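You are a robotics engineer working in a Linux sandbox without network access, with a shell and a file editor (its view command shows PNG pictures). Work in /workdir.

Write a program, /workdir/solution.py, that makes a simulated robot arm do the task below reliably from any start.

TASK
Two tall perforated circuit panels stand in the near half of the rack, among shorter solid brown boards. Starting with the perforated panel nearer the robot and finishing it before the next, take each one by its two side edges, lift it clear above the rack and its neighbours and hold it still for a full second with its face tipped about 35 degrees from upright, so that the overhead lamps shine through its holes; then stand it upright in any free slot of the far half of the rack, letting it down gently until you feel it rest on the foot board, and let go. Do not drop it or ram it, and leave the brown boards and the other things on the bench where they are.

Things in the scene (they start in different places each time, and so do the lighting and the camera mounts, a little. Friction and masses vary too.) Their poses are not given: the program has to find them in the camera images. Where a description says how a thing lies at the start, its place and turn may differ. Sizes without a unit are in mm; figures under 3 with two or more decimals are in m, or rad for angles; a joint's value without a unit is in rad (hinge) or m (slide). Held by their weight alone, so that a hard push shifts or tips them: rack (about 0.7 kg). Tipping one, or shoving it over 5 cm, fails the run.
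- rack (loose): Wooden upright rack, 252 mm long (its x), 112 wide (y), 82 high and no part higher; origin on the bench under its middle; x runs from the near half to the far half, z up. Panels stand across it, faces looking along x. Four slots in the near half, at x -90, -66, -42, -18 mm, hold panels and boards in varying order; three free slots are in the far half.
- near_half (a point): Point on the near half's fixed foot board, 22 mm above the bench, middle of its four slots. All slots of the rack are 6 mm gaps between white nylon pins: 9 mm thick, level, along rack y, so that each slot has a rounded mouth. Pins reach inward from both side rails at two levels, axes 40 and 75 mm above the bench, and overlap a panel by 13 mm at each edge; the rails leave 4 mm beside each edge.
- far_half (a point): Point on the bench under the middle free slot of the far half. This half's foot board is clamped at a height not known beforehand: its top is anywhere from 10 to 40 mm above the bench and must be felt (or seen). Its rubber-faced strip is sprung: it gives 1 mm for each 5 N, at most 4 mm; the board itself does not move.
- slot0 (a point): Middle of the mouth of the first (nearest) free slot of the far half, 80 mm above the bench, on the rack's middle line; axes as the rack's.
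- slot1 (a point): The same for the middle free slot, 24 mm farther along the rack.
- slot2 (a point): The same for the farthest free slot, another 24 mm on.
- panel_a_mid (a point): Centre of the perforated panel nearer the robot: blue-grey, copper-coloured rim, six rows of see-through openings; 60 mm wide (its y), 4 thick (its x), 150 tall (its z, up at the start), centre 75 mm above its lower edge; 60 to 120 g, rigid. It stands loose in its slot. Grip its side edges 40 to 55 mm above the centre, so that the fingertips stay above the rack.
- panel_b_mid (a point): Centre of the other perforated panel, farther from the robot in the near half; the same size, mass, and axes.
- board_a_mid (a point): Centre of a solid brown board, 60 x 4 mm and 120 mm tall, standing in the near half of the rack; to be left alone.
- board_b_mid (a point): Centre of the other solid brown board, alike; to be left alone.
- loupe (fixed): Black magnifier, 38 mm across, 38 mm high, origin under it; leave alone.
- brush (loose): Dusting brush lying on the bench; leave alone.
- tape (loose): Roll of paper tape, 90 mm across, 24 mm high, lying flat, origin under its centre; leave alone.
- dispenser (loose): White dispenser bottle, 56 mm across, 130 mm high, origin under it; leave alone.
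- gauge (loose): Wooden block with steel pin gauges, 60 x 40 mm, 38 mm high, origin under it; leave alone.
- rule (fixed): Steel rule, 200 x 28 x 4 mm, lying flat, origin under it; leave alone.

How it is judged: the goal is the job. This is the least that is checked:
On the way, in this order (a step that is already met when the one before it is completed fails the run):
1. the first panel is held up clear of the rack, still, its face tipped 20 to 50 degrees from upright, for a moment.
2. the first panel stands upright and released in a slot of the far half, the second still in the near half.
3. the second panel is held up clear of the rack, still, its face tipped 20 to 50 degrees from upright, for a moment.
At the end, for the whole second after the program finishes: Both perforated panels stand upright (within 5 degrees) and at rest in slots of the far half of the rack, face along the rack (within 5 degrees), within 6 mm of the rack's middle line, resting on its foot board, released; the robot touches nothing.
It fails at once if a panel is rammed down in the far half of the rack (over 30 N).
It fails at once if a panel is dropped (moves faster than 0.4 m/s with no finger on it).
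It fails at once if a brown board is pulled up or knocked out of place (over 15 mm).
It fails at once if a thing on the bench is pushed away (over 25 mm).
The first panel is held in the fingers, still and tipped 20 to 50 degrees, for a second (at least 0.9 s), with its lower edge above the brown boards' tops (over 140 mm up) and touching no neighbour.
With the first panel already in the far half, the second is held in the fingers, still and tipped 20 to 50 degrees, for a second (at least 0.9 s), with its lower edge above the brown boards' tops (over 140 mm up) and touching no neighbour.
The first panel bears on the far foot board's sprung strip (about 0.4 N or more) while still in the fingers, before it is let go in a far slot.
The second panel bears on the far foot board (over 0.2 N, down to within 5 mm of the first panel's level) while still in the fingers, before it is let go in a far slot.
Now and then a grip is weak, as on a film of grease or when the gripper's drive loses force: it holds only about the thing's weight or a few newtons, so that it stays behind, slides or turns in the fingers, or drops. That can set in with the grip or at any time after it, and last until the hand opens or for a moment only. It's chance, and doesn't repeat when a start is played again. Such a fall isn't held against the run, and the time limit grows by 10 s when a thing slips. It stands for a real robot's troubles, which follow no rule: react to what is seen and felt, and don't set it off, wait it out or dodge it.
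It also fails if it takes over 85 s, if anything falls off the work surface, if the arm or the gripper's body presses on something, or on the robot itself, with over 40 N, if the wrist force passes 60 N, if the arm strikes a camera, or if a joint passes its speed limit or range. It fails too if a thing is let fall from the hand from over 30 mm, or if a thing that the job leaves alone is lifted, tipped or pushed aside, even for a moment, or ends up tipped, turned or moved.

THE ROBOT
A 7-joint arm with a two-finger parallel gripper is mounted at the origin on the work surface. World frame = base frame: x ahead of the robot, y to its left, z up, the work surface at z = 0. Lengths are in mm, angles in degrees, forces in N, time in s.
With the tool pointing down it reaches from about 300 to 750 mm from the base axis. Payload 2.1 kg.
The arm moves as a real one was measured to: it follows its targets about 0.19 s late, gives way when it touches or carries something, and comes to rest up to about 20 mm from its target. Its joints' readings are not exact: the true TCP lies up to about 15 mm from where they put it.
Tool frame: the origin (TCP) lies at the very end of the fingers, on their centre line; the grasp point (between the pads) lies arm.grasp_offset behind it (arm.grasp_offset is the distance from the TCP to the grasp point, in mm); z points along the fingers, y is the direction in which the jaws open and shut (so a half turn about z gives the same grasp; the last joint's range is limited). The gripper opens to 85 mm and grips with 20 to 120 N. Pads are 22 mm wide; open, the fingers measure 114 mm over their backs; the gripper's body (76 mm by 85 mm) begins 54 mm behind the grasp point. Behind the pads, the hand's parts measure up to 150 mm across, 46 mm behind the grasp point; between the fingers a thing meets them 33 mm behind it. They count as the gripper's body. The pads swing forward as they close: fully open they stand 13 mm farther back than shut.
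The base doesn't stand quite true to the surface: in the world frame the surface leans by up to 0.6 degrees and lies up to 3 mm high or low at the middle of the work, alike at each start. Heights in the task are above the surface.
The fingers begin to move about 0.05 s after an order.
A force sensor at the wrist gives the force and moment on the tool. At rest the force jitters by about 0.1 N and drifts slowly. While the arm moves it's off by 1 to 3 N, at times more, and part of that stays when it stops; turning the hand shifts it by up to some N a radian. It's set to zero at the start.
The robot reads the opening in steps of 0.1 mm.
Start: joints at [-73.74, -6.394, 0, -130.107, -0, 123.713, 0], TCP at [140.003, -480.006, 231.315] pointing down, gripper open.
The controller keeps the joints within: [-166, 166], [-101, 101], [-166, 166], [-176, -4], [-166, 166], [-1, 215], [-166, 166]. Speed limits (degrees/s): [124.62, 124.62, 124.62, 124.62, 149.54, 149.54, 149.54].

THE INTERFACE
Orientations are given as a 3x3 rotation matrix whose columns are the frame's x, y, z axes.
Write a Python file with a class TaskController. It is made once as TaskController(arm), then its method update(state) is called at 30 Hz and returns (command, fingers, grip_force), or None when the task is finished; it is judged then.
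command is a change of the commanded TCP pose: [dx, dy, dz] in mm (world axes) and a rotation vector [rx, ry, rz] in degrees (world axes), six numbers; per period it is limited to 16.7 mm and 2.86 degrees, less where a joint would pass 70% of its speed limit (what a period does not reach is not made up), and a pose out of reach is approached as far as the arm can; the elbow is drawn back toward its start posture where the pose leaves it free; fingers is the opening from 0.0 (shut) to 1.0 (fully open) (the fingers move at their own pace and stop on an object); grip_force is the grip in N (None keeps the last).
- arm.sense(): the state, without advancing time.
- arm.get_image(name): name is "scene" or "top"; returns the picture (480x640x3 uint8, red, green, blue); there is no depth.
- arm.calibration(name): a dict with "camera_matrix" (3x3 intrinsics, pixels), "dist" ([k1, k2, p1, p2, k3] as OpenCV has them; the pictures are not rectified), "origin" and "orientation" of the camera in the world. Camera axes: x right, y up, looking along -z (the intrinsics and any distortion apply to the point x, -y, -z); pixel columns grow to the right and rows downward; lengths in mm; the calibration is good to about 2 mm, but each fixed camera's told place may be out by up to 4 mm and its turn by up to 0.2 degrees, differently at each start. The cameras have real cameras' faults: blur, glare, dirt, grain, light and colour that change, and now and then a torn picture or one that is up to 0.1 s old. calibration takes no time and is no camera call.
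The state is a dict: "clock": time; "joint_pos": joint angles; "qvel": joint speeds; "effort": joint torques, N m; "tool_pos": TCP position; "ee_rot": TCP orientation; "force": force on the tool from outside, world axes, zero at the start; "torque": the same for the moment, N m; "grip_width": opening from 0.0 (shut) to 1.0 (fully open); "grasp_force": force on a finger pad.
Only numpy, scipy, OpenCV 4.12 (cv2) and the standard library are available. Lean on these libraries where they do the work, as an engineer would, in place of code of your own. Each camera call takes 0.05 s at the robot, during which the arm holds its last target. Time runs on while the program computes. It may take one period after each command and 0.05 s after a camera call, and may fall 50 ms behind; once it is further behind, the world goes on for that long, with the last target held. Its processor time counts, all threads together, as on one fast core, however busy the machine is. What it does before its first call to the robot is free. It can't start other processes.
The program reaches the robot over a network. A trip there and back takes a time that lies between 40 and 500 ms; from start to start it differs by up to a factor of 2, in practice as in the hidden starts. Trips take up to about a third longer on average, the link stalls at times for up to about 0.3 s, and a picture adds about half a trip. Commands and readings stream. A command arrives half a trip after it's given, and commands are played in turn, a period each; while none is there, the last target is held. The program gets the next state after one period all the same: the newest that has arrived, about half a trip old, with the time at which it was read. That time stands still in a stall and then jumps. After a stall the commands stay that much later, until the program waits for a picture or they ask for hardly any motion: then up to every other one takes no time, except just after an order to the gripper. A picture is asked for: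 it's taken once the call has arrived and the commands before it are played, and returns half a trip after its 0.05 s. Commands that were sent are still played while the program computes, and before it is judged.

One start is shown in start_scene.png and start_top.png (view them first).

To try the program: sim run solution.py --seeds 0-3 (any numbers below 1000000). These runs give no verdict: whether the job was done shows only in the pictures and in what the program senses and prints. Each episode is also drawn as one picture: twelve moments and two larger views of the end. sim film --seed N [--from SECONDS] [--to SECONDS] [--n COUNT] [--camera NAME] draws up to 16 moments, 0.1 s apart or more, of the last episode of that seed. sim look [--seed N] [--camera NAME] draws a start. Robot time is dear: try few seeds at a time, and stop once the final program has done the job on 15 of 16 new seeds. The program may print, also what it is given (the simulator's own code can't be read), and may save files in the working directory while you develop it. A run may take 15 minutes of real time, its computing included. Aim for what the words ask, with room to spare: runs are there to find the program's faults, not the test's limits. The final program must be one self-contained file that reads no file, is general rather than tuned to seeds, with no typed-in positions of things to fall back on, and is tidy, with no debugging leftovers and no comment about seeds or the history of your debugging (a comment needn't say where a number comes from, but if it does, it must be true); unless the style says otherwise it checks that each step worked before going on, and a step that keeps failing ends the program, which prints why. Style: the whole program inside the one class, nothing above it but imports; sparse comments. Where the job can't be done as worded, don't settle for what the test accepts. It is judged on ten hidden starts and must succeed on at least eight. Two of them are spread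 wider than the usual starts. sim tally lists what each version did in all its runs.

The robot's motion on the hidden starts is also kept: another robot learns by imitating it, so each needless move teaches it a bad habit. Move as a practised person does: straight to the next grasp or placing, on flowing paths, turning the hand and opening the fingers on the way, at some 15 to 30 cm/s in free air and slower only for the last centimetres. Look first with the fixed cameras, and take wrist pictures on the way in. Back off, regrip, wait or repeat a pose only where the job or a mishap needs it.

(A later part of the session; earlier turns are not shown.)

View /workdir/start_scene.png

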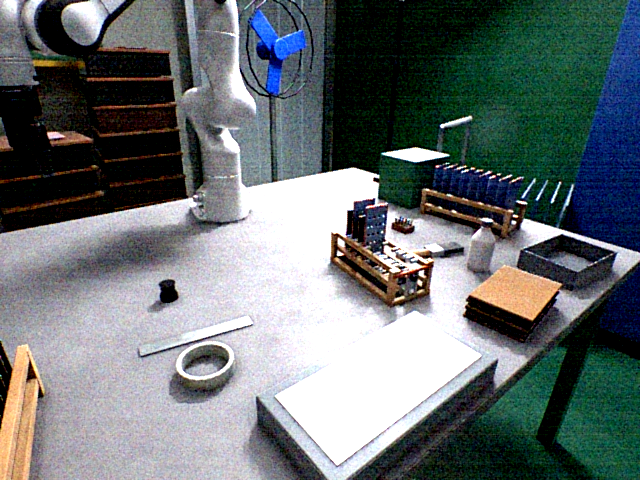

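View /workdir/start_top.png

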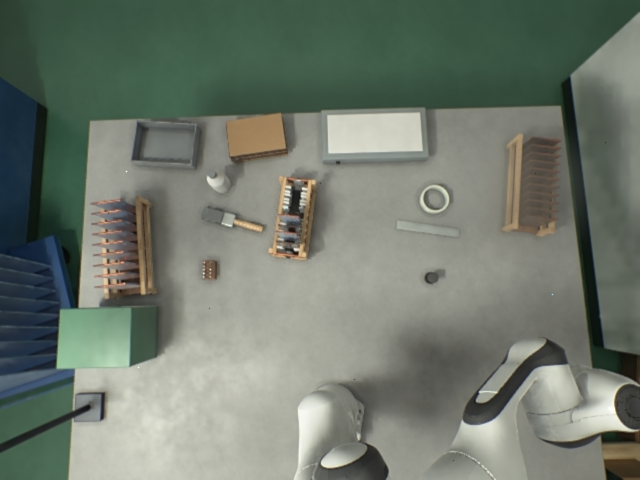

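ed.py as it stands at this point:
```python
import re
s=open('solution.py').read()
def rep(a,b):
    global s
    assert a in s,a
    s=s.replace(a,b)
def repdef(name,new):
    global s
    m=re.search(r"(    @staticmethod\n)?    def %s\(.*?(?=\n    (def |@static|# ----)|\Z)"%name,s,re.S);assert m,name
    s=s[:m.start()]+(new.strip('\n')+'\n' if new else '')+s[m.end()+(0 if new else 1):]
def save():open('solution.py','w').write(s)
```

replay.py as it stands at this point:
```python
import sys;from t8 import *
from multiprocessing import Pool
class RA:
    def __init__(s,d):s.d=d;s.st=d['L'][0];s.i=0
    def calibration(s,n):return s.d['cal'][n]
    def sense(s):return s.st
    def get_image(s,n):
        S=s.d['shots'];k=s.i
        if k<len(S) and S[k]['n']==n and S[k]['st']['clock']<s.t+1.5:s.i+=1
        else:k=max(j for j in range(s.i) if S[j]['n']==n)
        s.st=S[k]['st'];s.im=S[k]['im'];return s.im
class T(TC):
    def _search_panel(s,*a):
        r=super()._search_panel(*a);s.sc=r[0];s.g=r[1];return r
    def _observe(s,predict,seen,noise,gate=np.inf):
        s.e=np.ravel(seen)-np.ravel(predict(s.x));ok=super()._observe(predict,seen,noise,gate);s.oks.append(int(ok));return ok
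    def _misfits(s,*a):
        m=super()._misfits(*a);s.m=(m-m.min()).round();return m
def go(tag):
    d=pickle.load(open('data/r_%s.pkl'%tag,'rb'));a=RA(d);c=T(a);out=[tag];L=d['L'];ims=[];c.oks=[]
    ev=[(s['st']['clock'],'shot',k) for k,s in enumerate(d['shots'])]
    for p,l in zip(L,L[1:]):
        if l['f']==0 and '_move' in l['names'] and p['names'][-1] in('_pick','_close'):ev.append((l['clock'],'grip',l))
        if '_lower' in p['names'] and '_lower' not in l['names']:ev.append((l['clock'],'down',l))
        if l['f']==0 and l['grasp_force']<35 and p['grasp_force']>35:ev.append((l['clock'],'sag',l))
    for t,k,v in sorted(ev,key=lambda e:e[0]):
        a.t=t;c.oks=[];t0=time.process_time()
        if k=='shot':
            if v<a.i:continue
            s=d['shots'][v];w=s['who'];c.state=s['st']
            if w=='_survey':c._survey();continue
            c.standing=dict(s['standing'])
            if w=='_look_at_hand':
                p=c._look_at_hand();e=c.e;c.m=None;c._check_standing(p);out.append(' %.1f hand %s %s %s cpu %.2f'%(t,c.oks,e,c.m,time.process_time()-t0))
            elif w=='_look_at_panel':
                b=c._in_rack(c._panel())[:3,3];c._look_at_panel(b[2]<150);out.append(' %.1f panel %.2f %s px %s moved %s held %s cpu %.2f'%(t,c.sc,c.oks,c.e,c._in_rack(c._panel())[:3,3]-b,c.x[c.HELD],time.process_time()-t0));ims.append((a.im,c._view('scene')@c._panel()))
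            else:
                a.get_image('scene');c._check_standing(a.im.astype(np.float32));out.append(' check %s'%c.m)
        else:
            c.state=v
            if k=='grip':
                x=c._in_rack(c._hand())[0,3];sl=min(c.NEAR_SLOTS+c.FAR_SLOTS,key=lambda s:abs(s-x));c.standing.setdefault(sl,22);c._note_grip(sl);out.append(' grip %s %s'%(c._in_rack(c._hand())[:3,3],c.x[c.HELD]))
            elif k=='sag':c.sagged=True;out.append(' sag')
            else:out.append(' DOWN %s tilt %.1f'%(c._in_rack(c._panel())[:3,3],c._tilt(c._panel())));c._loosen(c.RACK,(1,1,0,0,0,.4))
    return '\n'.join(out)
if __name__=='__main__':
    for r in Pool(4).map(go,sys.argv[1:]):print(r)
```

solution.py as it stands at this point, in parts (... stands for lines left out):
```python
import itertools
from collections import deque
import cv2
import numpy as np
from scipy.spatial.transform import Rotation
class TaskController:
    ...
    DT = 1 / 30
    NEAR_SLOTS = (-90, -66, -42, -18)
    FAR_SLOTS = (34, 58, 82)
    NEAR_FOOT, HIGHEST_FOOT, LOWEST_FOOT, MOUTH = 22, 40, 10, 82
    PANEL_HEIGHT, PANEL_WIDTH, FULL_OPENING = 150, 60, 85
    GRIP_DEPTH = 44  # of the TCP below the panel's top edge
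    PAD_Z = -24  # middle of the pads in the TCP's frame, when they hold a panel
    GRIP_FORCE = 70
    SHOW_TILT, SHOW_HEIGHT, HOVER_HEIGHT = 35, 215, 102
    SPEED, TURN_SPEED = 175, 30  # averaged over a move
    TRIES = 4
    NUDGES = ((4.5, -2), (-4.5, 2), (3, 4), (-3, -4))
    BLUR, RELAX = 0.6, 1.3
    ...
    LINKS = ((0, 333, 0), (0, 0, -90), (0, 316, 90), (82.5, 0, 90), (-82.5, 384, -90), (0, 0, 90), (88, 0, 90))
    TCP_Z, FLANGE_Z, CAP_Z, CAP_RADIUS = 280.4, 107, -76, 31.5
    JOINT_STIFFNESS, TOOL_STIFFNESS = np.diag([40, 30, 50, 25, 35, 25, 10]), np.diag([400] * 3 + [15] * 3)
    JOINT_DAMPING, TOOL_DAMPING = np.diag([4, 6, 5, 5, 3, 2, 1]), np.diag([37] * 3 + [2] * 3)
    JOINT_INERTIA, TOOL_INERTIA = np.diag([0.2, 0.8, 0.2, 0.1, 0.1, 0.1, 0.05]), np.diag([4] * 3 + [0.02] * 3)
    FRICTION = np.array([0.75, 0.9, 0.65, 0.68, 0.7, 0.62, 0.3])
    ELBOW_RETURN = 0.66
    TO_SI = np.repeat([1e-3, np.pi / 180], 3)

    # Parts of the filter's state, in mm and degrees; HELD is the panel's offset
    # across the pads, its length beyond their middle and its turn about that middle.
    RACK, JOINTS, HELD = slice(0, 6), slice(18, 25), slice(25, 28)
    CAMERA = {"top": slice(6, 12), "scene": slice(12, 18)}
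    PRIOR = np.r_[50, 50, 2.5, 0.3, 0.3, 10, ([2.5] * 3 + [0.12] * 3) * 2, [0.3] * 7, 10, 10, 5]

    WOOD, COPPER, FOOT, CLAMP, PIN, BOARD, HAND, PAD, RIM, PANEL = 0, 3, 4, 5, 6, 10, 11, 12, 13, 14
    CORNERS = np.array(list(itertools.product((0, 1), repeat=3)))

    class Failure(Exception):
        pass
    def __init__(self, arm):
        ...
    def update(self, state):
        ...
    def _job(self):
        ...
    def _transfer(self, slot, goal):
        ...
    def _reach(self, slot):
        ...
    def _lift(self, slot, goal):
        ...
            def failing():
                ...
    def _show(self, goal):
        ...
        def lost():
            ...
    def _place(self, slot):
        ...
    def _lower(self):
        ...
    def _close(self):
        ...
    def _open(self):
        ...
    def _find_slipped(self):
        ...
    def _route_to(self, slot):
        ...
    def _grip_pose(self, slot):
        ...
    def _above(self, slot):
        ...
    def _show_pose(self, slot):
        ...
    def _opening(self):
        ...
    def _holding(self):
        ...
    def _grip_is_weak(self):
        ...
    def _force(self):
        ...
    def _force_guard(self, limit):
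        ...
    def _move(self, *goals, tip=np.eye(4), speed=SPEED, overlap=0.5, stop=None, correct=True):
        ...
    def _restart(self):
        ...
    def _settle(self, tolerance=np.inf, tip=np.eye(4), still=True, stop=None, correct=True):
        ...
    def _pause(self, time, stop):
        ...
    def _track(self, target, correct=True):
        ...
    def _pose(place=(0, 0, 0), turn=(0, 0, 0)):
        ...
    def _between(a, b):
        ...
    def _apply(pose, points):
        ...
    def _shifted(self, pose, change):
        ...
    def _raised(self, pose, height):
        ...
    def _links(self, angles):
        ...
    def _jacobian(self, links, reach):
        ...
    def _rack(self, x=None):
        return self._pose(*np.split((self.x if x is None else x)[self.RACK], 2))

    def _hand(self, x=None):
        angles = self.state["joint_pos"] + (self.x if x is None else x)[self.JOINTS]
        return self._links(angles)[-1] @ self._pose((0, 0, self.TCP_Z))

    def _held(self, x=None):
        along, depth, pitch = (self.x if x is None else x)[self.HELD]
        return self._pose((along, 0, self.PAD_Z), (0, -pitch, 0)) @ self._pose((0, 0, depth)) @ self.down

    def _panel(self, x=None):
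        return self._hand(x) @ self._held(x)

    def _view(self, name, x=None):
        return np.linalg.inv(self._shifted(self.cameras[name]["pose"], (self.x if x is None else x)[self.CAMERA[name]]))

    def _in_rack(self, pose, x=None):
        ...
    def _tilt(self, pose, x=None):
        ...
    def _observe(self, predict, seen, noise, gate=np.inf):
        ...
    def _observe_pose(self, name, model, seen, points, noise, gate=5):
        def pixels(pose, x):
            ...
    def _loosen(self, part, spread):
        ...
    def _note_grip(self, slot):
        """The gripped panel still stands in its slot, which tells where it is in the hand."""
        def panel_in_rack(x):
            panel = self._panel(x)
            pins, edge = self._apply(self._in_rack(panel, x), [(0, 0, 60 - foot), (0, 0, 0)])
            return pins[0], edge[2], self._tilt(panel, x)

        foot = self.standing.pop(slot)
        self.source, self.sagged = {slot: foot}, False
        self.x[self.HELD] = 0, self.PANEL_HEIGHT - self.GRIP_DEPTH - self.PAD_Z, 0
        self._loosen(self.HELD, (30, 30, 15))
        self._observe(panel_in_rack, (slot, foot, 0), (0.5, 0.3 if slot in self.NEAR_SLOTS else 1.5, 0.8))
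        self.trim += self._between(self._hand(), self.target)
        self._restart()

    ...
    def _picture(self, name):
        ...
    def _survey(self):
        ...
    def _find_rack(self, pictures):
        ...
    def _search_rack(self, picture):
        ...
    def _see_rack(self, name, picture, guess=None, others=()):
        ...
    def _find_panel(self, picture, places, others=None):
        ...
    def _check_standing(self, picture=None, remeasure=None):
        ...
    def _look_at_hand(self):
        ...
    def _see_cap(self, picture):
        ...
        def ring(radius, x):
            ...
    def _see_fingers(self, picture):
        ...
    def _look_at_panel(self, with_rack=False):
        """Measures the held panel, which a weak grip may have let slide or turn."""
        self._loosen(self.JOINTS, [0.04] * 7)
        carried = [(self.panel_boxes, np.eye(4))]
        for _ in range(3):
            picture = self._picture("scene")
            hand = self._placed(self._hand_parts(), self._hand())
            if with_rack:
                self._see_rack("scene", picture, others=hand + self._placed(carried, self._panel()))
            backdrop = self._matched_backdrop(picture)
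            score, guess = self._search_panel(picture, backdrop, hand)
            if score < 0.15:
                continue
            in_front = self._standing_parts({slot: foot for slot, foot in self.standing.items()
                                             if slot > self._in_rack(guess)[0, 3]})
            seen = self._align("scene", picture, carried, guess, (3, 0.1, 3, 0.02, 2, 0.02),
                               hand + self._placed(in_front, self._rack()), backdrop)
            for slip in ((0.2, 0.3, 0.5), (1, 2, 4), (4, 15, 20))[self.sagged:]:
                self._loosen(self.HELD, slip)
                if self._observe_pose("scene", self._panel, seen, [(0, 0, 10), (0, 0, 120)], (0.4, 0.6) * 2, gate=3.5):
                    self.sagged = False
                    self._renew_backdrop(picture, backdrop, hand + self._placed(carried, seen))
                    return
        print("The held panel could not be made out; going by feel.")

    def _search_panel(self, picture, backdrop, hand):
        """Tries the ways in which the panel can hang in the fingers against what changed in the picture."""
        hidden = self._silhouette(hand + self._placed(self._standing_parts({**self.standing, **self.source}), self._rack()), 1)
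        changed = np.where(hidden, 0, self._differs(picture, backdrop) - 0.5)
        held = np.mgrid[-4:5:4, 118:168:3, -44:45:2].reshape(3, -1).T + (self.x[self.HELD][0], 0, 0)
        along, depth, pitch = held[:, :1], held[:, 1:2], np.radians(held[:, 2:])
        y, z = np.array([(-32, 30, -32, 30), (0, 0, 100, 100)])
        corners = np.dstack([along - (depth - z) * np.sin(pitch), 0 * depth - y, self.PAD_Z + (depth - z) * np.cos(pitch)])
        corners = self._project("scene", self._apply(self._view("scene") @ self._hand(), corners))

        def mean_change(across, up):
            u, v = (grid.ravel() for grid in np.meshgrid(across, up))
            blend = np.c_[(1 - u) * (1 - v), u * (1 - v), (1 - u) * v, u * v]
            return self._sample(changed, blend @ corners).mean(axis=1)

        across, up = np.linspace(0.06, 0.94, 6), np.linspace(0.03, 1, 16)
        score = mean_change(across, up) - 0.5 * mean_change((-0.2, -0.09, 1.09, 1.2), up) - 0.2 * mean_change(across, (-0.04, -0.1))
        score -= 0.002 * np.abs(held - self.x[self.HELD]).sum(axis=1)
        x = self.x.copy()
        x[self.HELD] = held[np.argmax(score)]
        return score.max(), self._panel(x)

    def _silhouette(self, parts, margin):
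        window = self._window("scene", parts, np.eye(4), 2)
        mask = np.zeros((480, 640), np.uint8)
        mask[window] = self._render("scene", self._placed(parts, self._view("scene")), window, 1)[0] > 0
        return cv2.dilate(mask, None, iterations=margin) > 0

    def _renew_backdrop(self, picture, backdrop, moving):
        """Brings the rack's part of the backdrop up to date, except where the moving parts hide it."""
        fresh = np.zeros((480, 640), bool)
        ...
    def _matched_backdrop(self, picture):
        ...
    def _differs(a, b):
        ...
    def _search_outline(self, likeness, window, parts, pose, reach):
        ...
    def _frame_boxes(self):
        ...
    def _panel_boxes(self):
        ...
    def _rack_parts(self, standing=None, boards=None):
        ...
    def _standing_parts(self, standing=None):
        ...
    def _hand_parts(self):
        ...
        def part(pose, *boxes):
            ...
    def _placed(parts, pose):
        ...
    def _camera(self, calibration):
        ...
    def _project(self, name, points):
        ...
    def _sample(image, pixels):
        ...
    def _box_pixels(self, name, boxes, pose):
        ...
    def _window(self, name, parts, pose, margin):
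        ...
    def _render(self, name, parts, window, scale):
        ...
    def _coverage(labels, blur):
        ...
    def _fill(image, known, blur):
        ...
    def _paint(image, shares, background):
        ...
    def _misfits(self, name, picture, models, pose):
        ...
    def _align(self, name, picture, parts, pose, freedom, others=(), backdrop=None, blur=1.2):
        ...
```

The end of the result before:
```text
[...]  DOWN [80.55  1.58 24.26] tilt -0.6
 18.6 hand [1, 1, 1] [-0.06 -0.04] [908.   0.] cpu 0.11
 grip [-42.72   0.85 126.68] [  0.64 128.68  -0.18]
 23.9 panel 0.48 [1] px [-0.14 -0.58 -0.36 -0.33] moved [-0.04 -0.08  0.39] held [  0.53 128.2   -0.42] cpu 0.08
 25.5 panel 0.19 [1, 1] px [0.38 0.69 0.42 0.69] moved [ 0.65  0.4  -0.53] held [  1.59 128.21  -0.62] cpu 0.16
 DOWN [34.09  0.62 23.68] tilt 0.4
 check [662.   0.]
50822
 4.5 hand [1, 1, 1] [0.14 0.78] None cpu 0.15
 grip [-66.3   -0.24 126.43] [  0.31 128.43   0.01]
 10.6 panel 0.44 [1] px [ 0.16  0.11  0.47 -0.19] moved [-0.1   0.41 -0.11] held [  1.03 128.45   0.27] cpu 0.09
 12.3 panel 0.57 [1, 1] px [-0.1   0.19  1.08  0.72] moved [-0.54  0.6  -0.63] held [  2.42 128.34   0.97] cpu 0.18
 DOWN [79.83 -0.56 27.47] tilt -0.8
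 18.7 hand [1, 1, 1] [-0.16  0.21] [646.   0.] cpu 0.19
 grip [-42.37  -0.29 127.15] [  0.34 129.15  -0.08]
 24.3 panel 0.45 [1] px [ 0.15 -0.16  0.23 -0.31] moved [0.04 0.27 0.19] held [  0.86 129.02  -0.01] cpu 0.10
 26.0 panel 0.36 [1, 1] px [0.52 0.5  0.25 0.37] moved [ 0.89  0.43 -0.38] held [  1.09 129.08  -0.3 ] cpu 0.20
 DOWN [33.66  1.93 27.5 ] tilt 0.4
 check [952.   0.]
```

```bash
cd /workdir; cat > t18.py <<'E'
import replay;from replay import *
V=[]
class T2(T):
    def _paint(s,image,shares,bg):
        s.last=image,super()._paint(image,shares,bg);return s.last[1]
    def _renew_backdrop(s,*a):
        V.append(s.last);super()._renew_backdrop(*a)
replay.T=T2
for t in sys.argv[2:]:go(t)
z=lambda x:cv2.resize((255*(x.clip(0,255)/255)**.7).astype(np.uint8),(316,640),interpolation=cv2.INTER_CUBIC)
V=V[int(sys.argv[1]):][:9];V+=V[-1:]*(-len(V)%3)
cv2.imwrite('z.png',np.vstack([np.hstack([z(x) for r in V[i:i+3] for x in r]) for i in range(0,len(V),3)])[:,:,::-1])
E
python3 t18.py 1 30265
```

View /workdir/z.png

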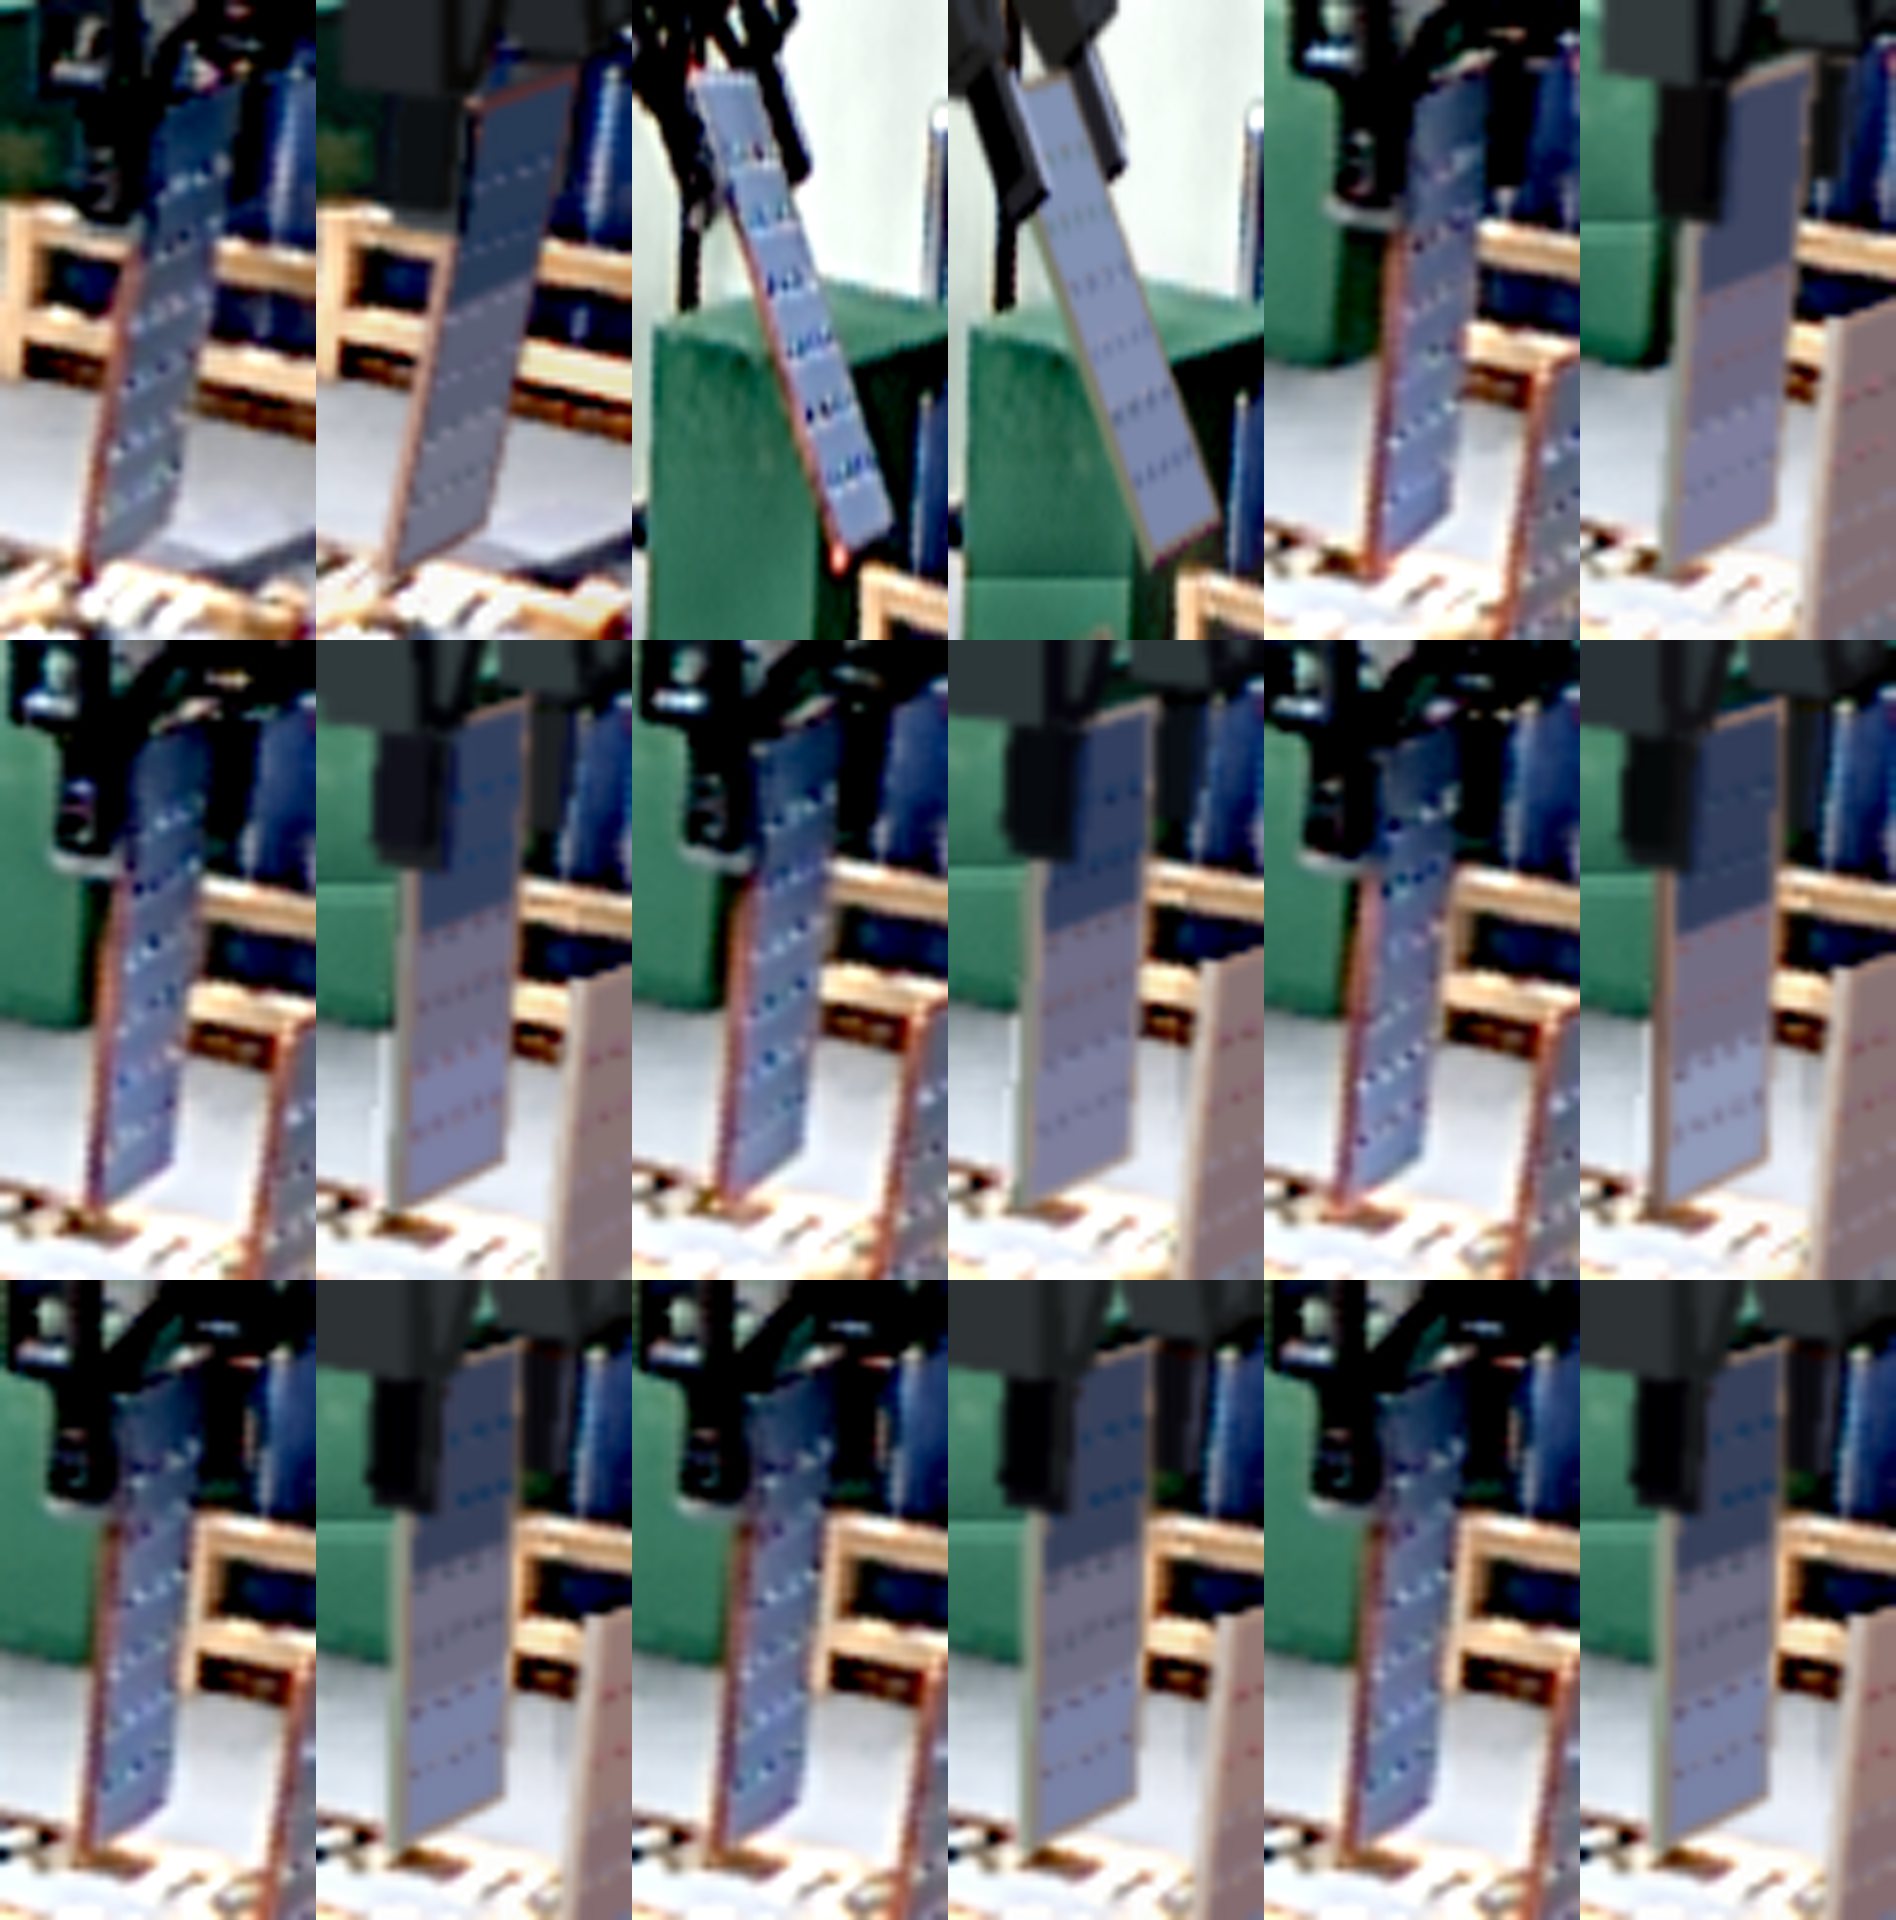

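```bash
cd /workdir; cat > e2.py <<'E'
from ed import *
rep("slice(25, 28)","slice(25, 29)");rep("[0.3] * 7, 10, 10, 5]","[0.3] * 7, 10, 10, 5, 0]")
rep("its length beyond their middle and its turn about that middle.","its length beyond their middle, and its pitch and twist about that middle.")
repdef("_held",'''
    def _held(self, x=None):
        along, depth, pitch, twist = (self.x if x is None else x)[self.HELD]
        return self._pose((along, 0, self.PAD_Z), (0, -pitch, 0)) @ self._pose((0, 0, depth), (0, 0, twist)) @ self.down
''')
rep("""self.PAD_Z, 0
        self._loosen(self.HELD, (30, 30, 15))""","""self.PAD_Z, 0, 0
        self.cov[self.HELD] = self.cov[:, self.HELD] = 0
        self._loosen(self.HELD, (10, 10, 5, 0.3))""")
rep("(3, 0.1, 3, 0.02, 2, 0.02)","(3, 0.1, 3, 0.02, 2, 3)")
rep("""            for slip in ((0.2, 0.3, 0.5), (1, 2, 4), (4, 15, 20))[self.sagged:]:
                self._loosen(self.HELD, slip)
                if self._observe_pose("scene", self._panel, seen, [(0, 0, 10), (0, 0, 120)], (0.4, 0.6) * 2, gate=3.5):
""","""            points = list(itertools.product([0], (-25, 25), (10, 120)))
            for slip in ((0.2, 0.3, 0.5, 0.4), (1, 2, 4, 5), (4, 15, 20, 10))[self.sagged:]:
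                self._loosen(self.HELD, slip)
                if self._observe_pose("scene", self._panel, seen, points, (0.5, 0.8) * 4, gate=3.5):
""")
repdef("_search_panel",'''
    def _search_panel(self, picture, backdrop, hand):
        """Tries the ways in which the panel can hang in the fingers against what changed in the picture."""
        standing = self._placed(self._standing_parts({**self.standing, **self.source}), self._rack())
        changed = np.where(self._silhouette(hand + standing, 1), 0, self._differs(picture, backdrop) - 0.5)
        across, up = np.linspace(0.06, 0.94, 8), np.linspace(0.03, 1, 16)
        x = self.x.copy()
        for grid in (np.mgrid[-4:5:4, -30:37:3, -44:45:2, :1], np.mgrid[-4:5:2, -3:4:1.5, -3:4, -18:19:3]):
            held = x[self.HELD] + grid.reshape(4, -1).T
            along, depth, (pitch, twist) = held[:, :1], held[:, 1:2], np.radians(held[:, 2:].T[..., None])
            y, z = np.array([(32, -31, 32, -31), (0, 0, 100, 100)])
            out, down = -y * np.sin(twist), depth - z
            corners = np.dstack([along + out * np.cos(pitch) - down * np.sin(pitch), y * np.cos(twist),
                                 self.PAD_Z + out * np.sin(pitch) + down * np.cos(pitch)])
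            corners = self._project("scene", self._apply(self._view("scene") @ self._hand(), corners))
            score = (self._mean_on_quads(changed, corners, across, up)
                     - 0.5 * self._mean_on_quads(changed, corners, (-0.2, -0.08, 1.08, 1.2), up)
                     - 0.2 * self._mean_on_quads(changed, corners, across, (-0.04, -0.1))
                     - 0.002 * np.abs(held - self.x[self.HELD]).sum(axis=1))
            x[self.HELD] = held[np.argmax(score)]
        return score.max(), self._panel(x)

    def _mean_on_quads(self, image, corners, across, up):
        u, v = (grid.ravel() for grid in np.meshgrid(across, up))
        return self._sample(image, np.c_[(1 - u) * (1 - v), u * (1 - v), (1 - u) * v, u * v] @ corners).mean(axis=1)
''')
save()
E
python3 e2.py; python3 - <<'E'
s=open('replay.py').read()
s=s.replace("    def _misfits(s","    def _align(s,n,p,parts,g,*a,**k):\n        r=super()._align(n,p,parts,g,*a,**k);s.d=s._between(np.eye(4),np.linalg.inv(s._panel())@r);s.d0=s._between(np.eye(4),np.linalg.inv(s._panel())@g);return r\n    def _misfits(s")
s=s.replace("%s px %s moved","%s w %.1f coarse %s fit %s moved").replace("c.oks,c.e,c._in_rack","c.oks,c._opening(),c.d0[[0,2,4,5]].round(1),c.d[[0,2,4,5]].round(1),c._in_rack")
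s=s.replace("out.append(' grip %s %s'%(","out.append(' grip w %.1f %s %s'%(c._opening(),")
open('replay.py','w').write(s)
E
OMP_NUM_THREADS=1 python3 replay.py 69769 30265 92893 91975 50822;python3 t18.py 1 30265
```

View /workdir/z.png

```text
69769
 4.6 hand [1, 1, 1] [ 0.67 -0.91] None cpu 0.16
 grip w 58.2 [-66.    -0.64 126.86] [  0.04 128.86   0.11   0.  ]
 sag
 10.7 panel 0.57 [1] w 58.2 coarse [ 0.  -1.5 -0.   9. ] fit [-4.  -0.3  3.6  4.5] moved [-6.13  1.11 -3.5 ] held [  2.29 128.69   3.8   -3.45] cpu 0.11
 12.3 panel 0.47 [1, 1] w 58.2 coarse [ 6.6  3.2 -3.  -0. ] fit [ 1.7 -0.7  0.4  0.3] moved [ 0.42  0.75 -1.26] held [  4.53 128.68   3.95  -3.63] cpu 0.21
 DOWN [75.37  1.26 79.8 ] tilt -3.8
 15.3 panel 0.49 [1, 1] w 58.2 coarse [12.8  6.7 -6.   6. ] fit [ 2.9  1.8 -0.5 -0.4] moved [0.49 0.62 0.22] held [  4.72 128.5    3.91  -3.26] cpu 0.19
 DOWN [74.53  2.38 80.18] tilt -4.0
 19.0 panel 0.53 [1, 1] w 58.2 coarse [12.5  6.6 -4.   9. ] fit [ 3.6  2.5 -0.4  2.1] moved [0.31 0.75 0.34] held [  4.82 128.37   3.92  -3.75] cpu 0.19
 DOWN [72.07  5.68 80.42] tilt -4.1
 21.8 panel 0.49 [1, 1] w 58.2 coarse [10.1  3.6 -1.  12. ] fit [ 4.3  1.5 -0.5  3.4] moved [ 0.98  0.46 -0.31] held [  4.9  128.46   3.49  -4.63] cpu 0.18
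 DOWN [71.97  6.47 79.8 ] tilt -3.6
 25.2 panel 0.48 [1, 1] w 58.2 coarse [ 4.4  3.1 -2.   3. ] fit [-1.6 -1.2  0.2 -1.1] moved [-0.68 -0.87 -0.32] held [  4.92 128.51   3.73  -4.38] cpu 0.18
 DOWN [69.12  5.68 79.26] tilt -3.6
30265
 5.5 hand [1, 1, 1] [0.23 1.04] None cpu 0.10
 grip w 58.3 [-65.73  -1.12 127.84] [ -0.15 129.84   0.3    0.  ]
 sag
 11.4 panel 0.48 [1] w 58.2 coarse [-5.   1.8  4.  -0. ] fit [-4.2 -0.9  2.9  2.7] moved [-3.41  0.67 -2.98] held [  1.69 130.64   2.89  -2.47] cpu 0.07
 13.3 panel 0.47 [1, 1] w 58.2 coarse [ 2.   1.6  0.  -3. ] fit [1.1 3.4 1.2 0.6] moved [-0.12  3.7   1.53] held [  3.41 129.05   3.48  -2.77] cpu 0.15
 DOWN [82.02  4.09 42.53] tilt -2.8
 19.6 hand [1, 1, 1] [-0.45  0.12] [249.   0.] cpu 0.14
 grip w 58.3 [-17.61   1.62 128.57] [ -0.36 130.57   0.06   0.  ]
 sag
 25.9 panel 0.47 [1] w 57.6 coarse [ 0.  -1.5  0.   3. ] fit [-0.7  0.3  0.7  8.5] moved [-0.94  0.28 -0.26] held [  0.36 130.39   0.74  -8.07] cpu 0.08
 27.5 panel 0.57 [1, 1] w 57.6 coarse [-0.  -1.5  0.  -3. ] fit [-0.5  0.7  0.4  0.5] moved [-0.42  0.3   0.33] held [  0.45 130.22   0.99  -8.33] cpu 0.17
 DOWN [33.79  3.35 79.44] tilt -0.5
 30.8 panel 0.59 [1, 1] w 57.6 coarse [ 0. -3.  0. -3.] fit [-0.1 -1.2  0.1  0. ] moved [ 0.07 -0.21 -0.54] held [  0.59 130.42   0.99  -8.36] cpu 0.17
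 DOWN [31.63  3.36 79.72] tilt -0.8
 34.5 panel 0.58 [1, 1] w 57.6 coarse [-0.3 -2.9  1.  -6. ] fit [ 0.2 -1.  -0.1  0.1] moved [ 0.3  -0.14 -0.48] held [  0.67 130.58   0.86  -8.41] cpu 0.17
 DOWN [30.4  -0.01 79.23] tilt -0.7
 37.5 panel 0.57 [1, 1] w 57.6 coarse [ 2.  -1.5  0.  -6. ] fit [0.  0.1 0.6 0.2] moved [0.04 0.33 0.06] held [  0.92 130.61   1.05  -8.45] cpu 0.17
 DOWN [29.12  0.72 79.27] tilt -0.8
 41.3 panel 0.58 [1, 1] w 57.6 coarse [ 2.3  0.  -1.  -3. ] fit [ 0.8  3.  -0.2  0.1] moved [0.49 0.41 1.38] held [  0.81 130.25   1.04  -8.47] cpu 0.17
 DOWN [25.33  0.93 81.31] tilt -0.7
92893
 5.5 hand [1, 1, 1] [-0.19 -0.48] None cpu 0.12
 grip w 58.2 [-88.63  -1.38 127.4 ] [ -1.24 129.39   0.28   0.  ]
 10.8 panel 0.71 [1] w 58.2 coarse [ 4.  0. -0. -6.] fit [ 2.6 -0.  -0.2 -1.2] moved [0.59 1.66 0.83] held [  0.36 129.18   0.06   0.1 ] cpu 0.09
 12.8 panel 0.50 [1, 1] w 58.2 coarse [ 4.2  3.  -1.  -0. ] fit [1.3 2.1 0.4 1. ] moved [-0.27  2.25  0.86] held [  1.05 128.78   0.31  -0.01] cpu 0.13
 DOWN [82.07  3.38 33.31] tilt -0.0
 18.6 hand [1, 1, 1] [-0.46  0.44] [401.   0.] cpu 0.14
 grip w 58.2 [-17.67   1.25 127.6 ] [ -0.34 129.6   -0.04   0.  ]
 23.9 panel 0.71 [1] w 58.2 coarse [ 2.3  0.  -1.  -6. ] fit [-0.6  0.5 -0.1 -0.9] moved [-0.1  -0.15 -0.04] held [ -0.64 129.41  -0.12   0.05] cpu 0.10
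 25.5 panel 0.41 [1, 1] w 58.2 coarse [-0.3  0.   1.   3. ] fit [ 0.1 -0.4  0.1  1.3] moved [ 0.04  0.14 -0.16] held [ -0.42 129.46  -0.12  -0.1 ] cpu 0.13
 DOWN [32.82  1.64 32.37] tilt 0.3
 check [435.   0.]
91975
 5.1 hand [1, 1, 1] [-0.55  0.08] None cpu 0.11
 grip w 58.3 [-89.27   0.33 126.74] [ -0.66 128.74   0.15   0.  ]
 10.6 panel 0.45 [1] w 58.2 coarse [ 2.  0.  0. -0.] fit [2.1 1.1 0.4 1.6] moved [-0.51  1.26  0.97] held [  1.4  127.87   0.33  -0.09] cpu 0.07
 12.2 panel 0.44 [1, 1] w 58.2 coarse [ 2.  -1.5 -0.  -0. ] fit [ 1.4 -1.3  0.8  2.3] moved [ 0.13  1.   -1.26] held [  3.78 127.26   0.3   -0.32] cpu 0.15
 DOWN [81.05  1.52 23.65] tilt -0.4
 18.6 hand [1, 1, 1] [ 0.08 -0.19] [910.   0.] cpu 0.12
 grip w 58.2 [-43.07   0.76 126.42] [  0.95 128.41  -0.25   0.  ]
 23.9 panel 0.48 [1] w 58.2 coarse [ 0.  -1.5  0.   0. ] fit [-0.2  1.  -0.2  1.2] moved [-0.2  -0.12  0.26] held [  0.94 127.99  -0.34  -0.07] cpu 0.09
 25.5 panel 0.20 [1, 1] w 58.2 coarse [ 4.  -1.5 -0.  12. ] fit [ 2.9 -0.7 -0.7  2.5] moved [ 1.29  0.75 -0.46] held [  1.86 127.98  -0.96  -0.29] cpu 0.19
 DOWN [34.56  0.83 23.65] tilt 0.7
 check [661.   0.]
50822
 4.5 hand [1, 1, 1] [0.14 0.78] None cpu 0.15
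 grip w 58.2 [-66.27  -0.26 126.45] [  0.27 128.46   0.01   0.  ]
 10.6 panel 0.43 [1] w 58.2 coarse [ 2.   1.5  0.  -6. ] fit [-0.1 -0.2  0.6  0.2] moved [-0.17  0.39 -0.14] held [  1.04 128.48   0.33  -0.01] cpu 0.10
 12.3 panel 0.57 [1, 1] w 58.2 coarse [ 2.2  0.  -1.  -0. ] fit [ 0.7 -0.4  0.6  2.3] moved [ 0.09  0.91 -0.67] held [  2.1  128.39   0.66  -0.4 ] cpu 0.18
 DOWN [80.39 -0.3  27.46] tilt -0.5
 18.7 hand [1, 1, 1] [-0.3   0.11] [647.   0.] cpu 0.19
 grip w 58.2 [-42.36  -0.29 127.35] [  0.34 129.35  -0.05   0.  ]
 24.3 panel 0.47 [1] w 58.2 coarse [ 0.  0. -0. -3.] fit [ 0.8 -0.2  0.1 -0.3] moved [0.19 0.36 0.13] held [  0.8  129.31  -0.05   0.03] cpu 0.08
 26.0 panel 0.36 [1, 1] w 58.2 coarse [ 0. -0.  0. -0.] fit [ 0.6 -0.5  0.   2.3] moved [ 0.38  0.43 -0.38] held [  1.07 129.42  -0.08  -0.32] cpu 0.20
 DOWN [33.27  2.09 27.44] tilt 0.2
 check [954.   0.]
```

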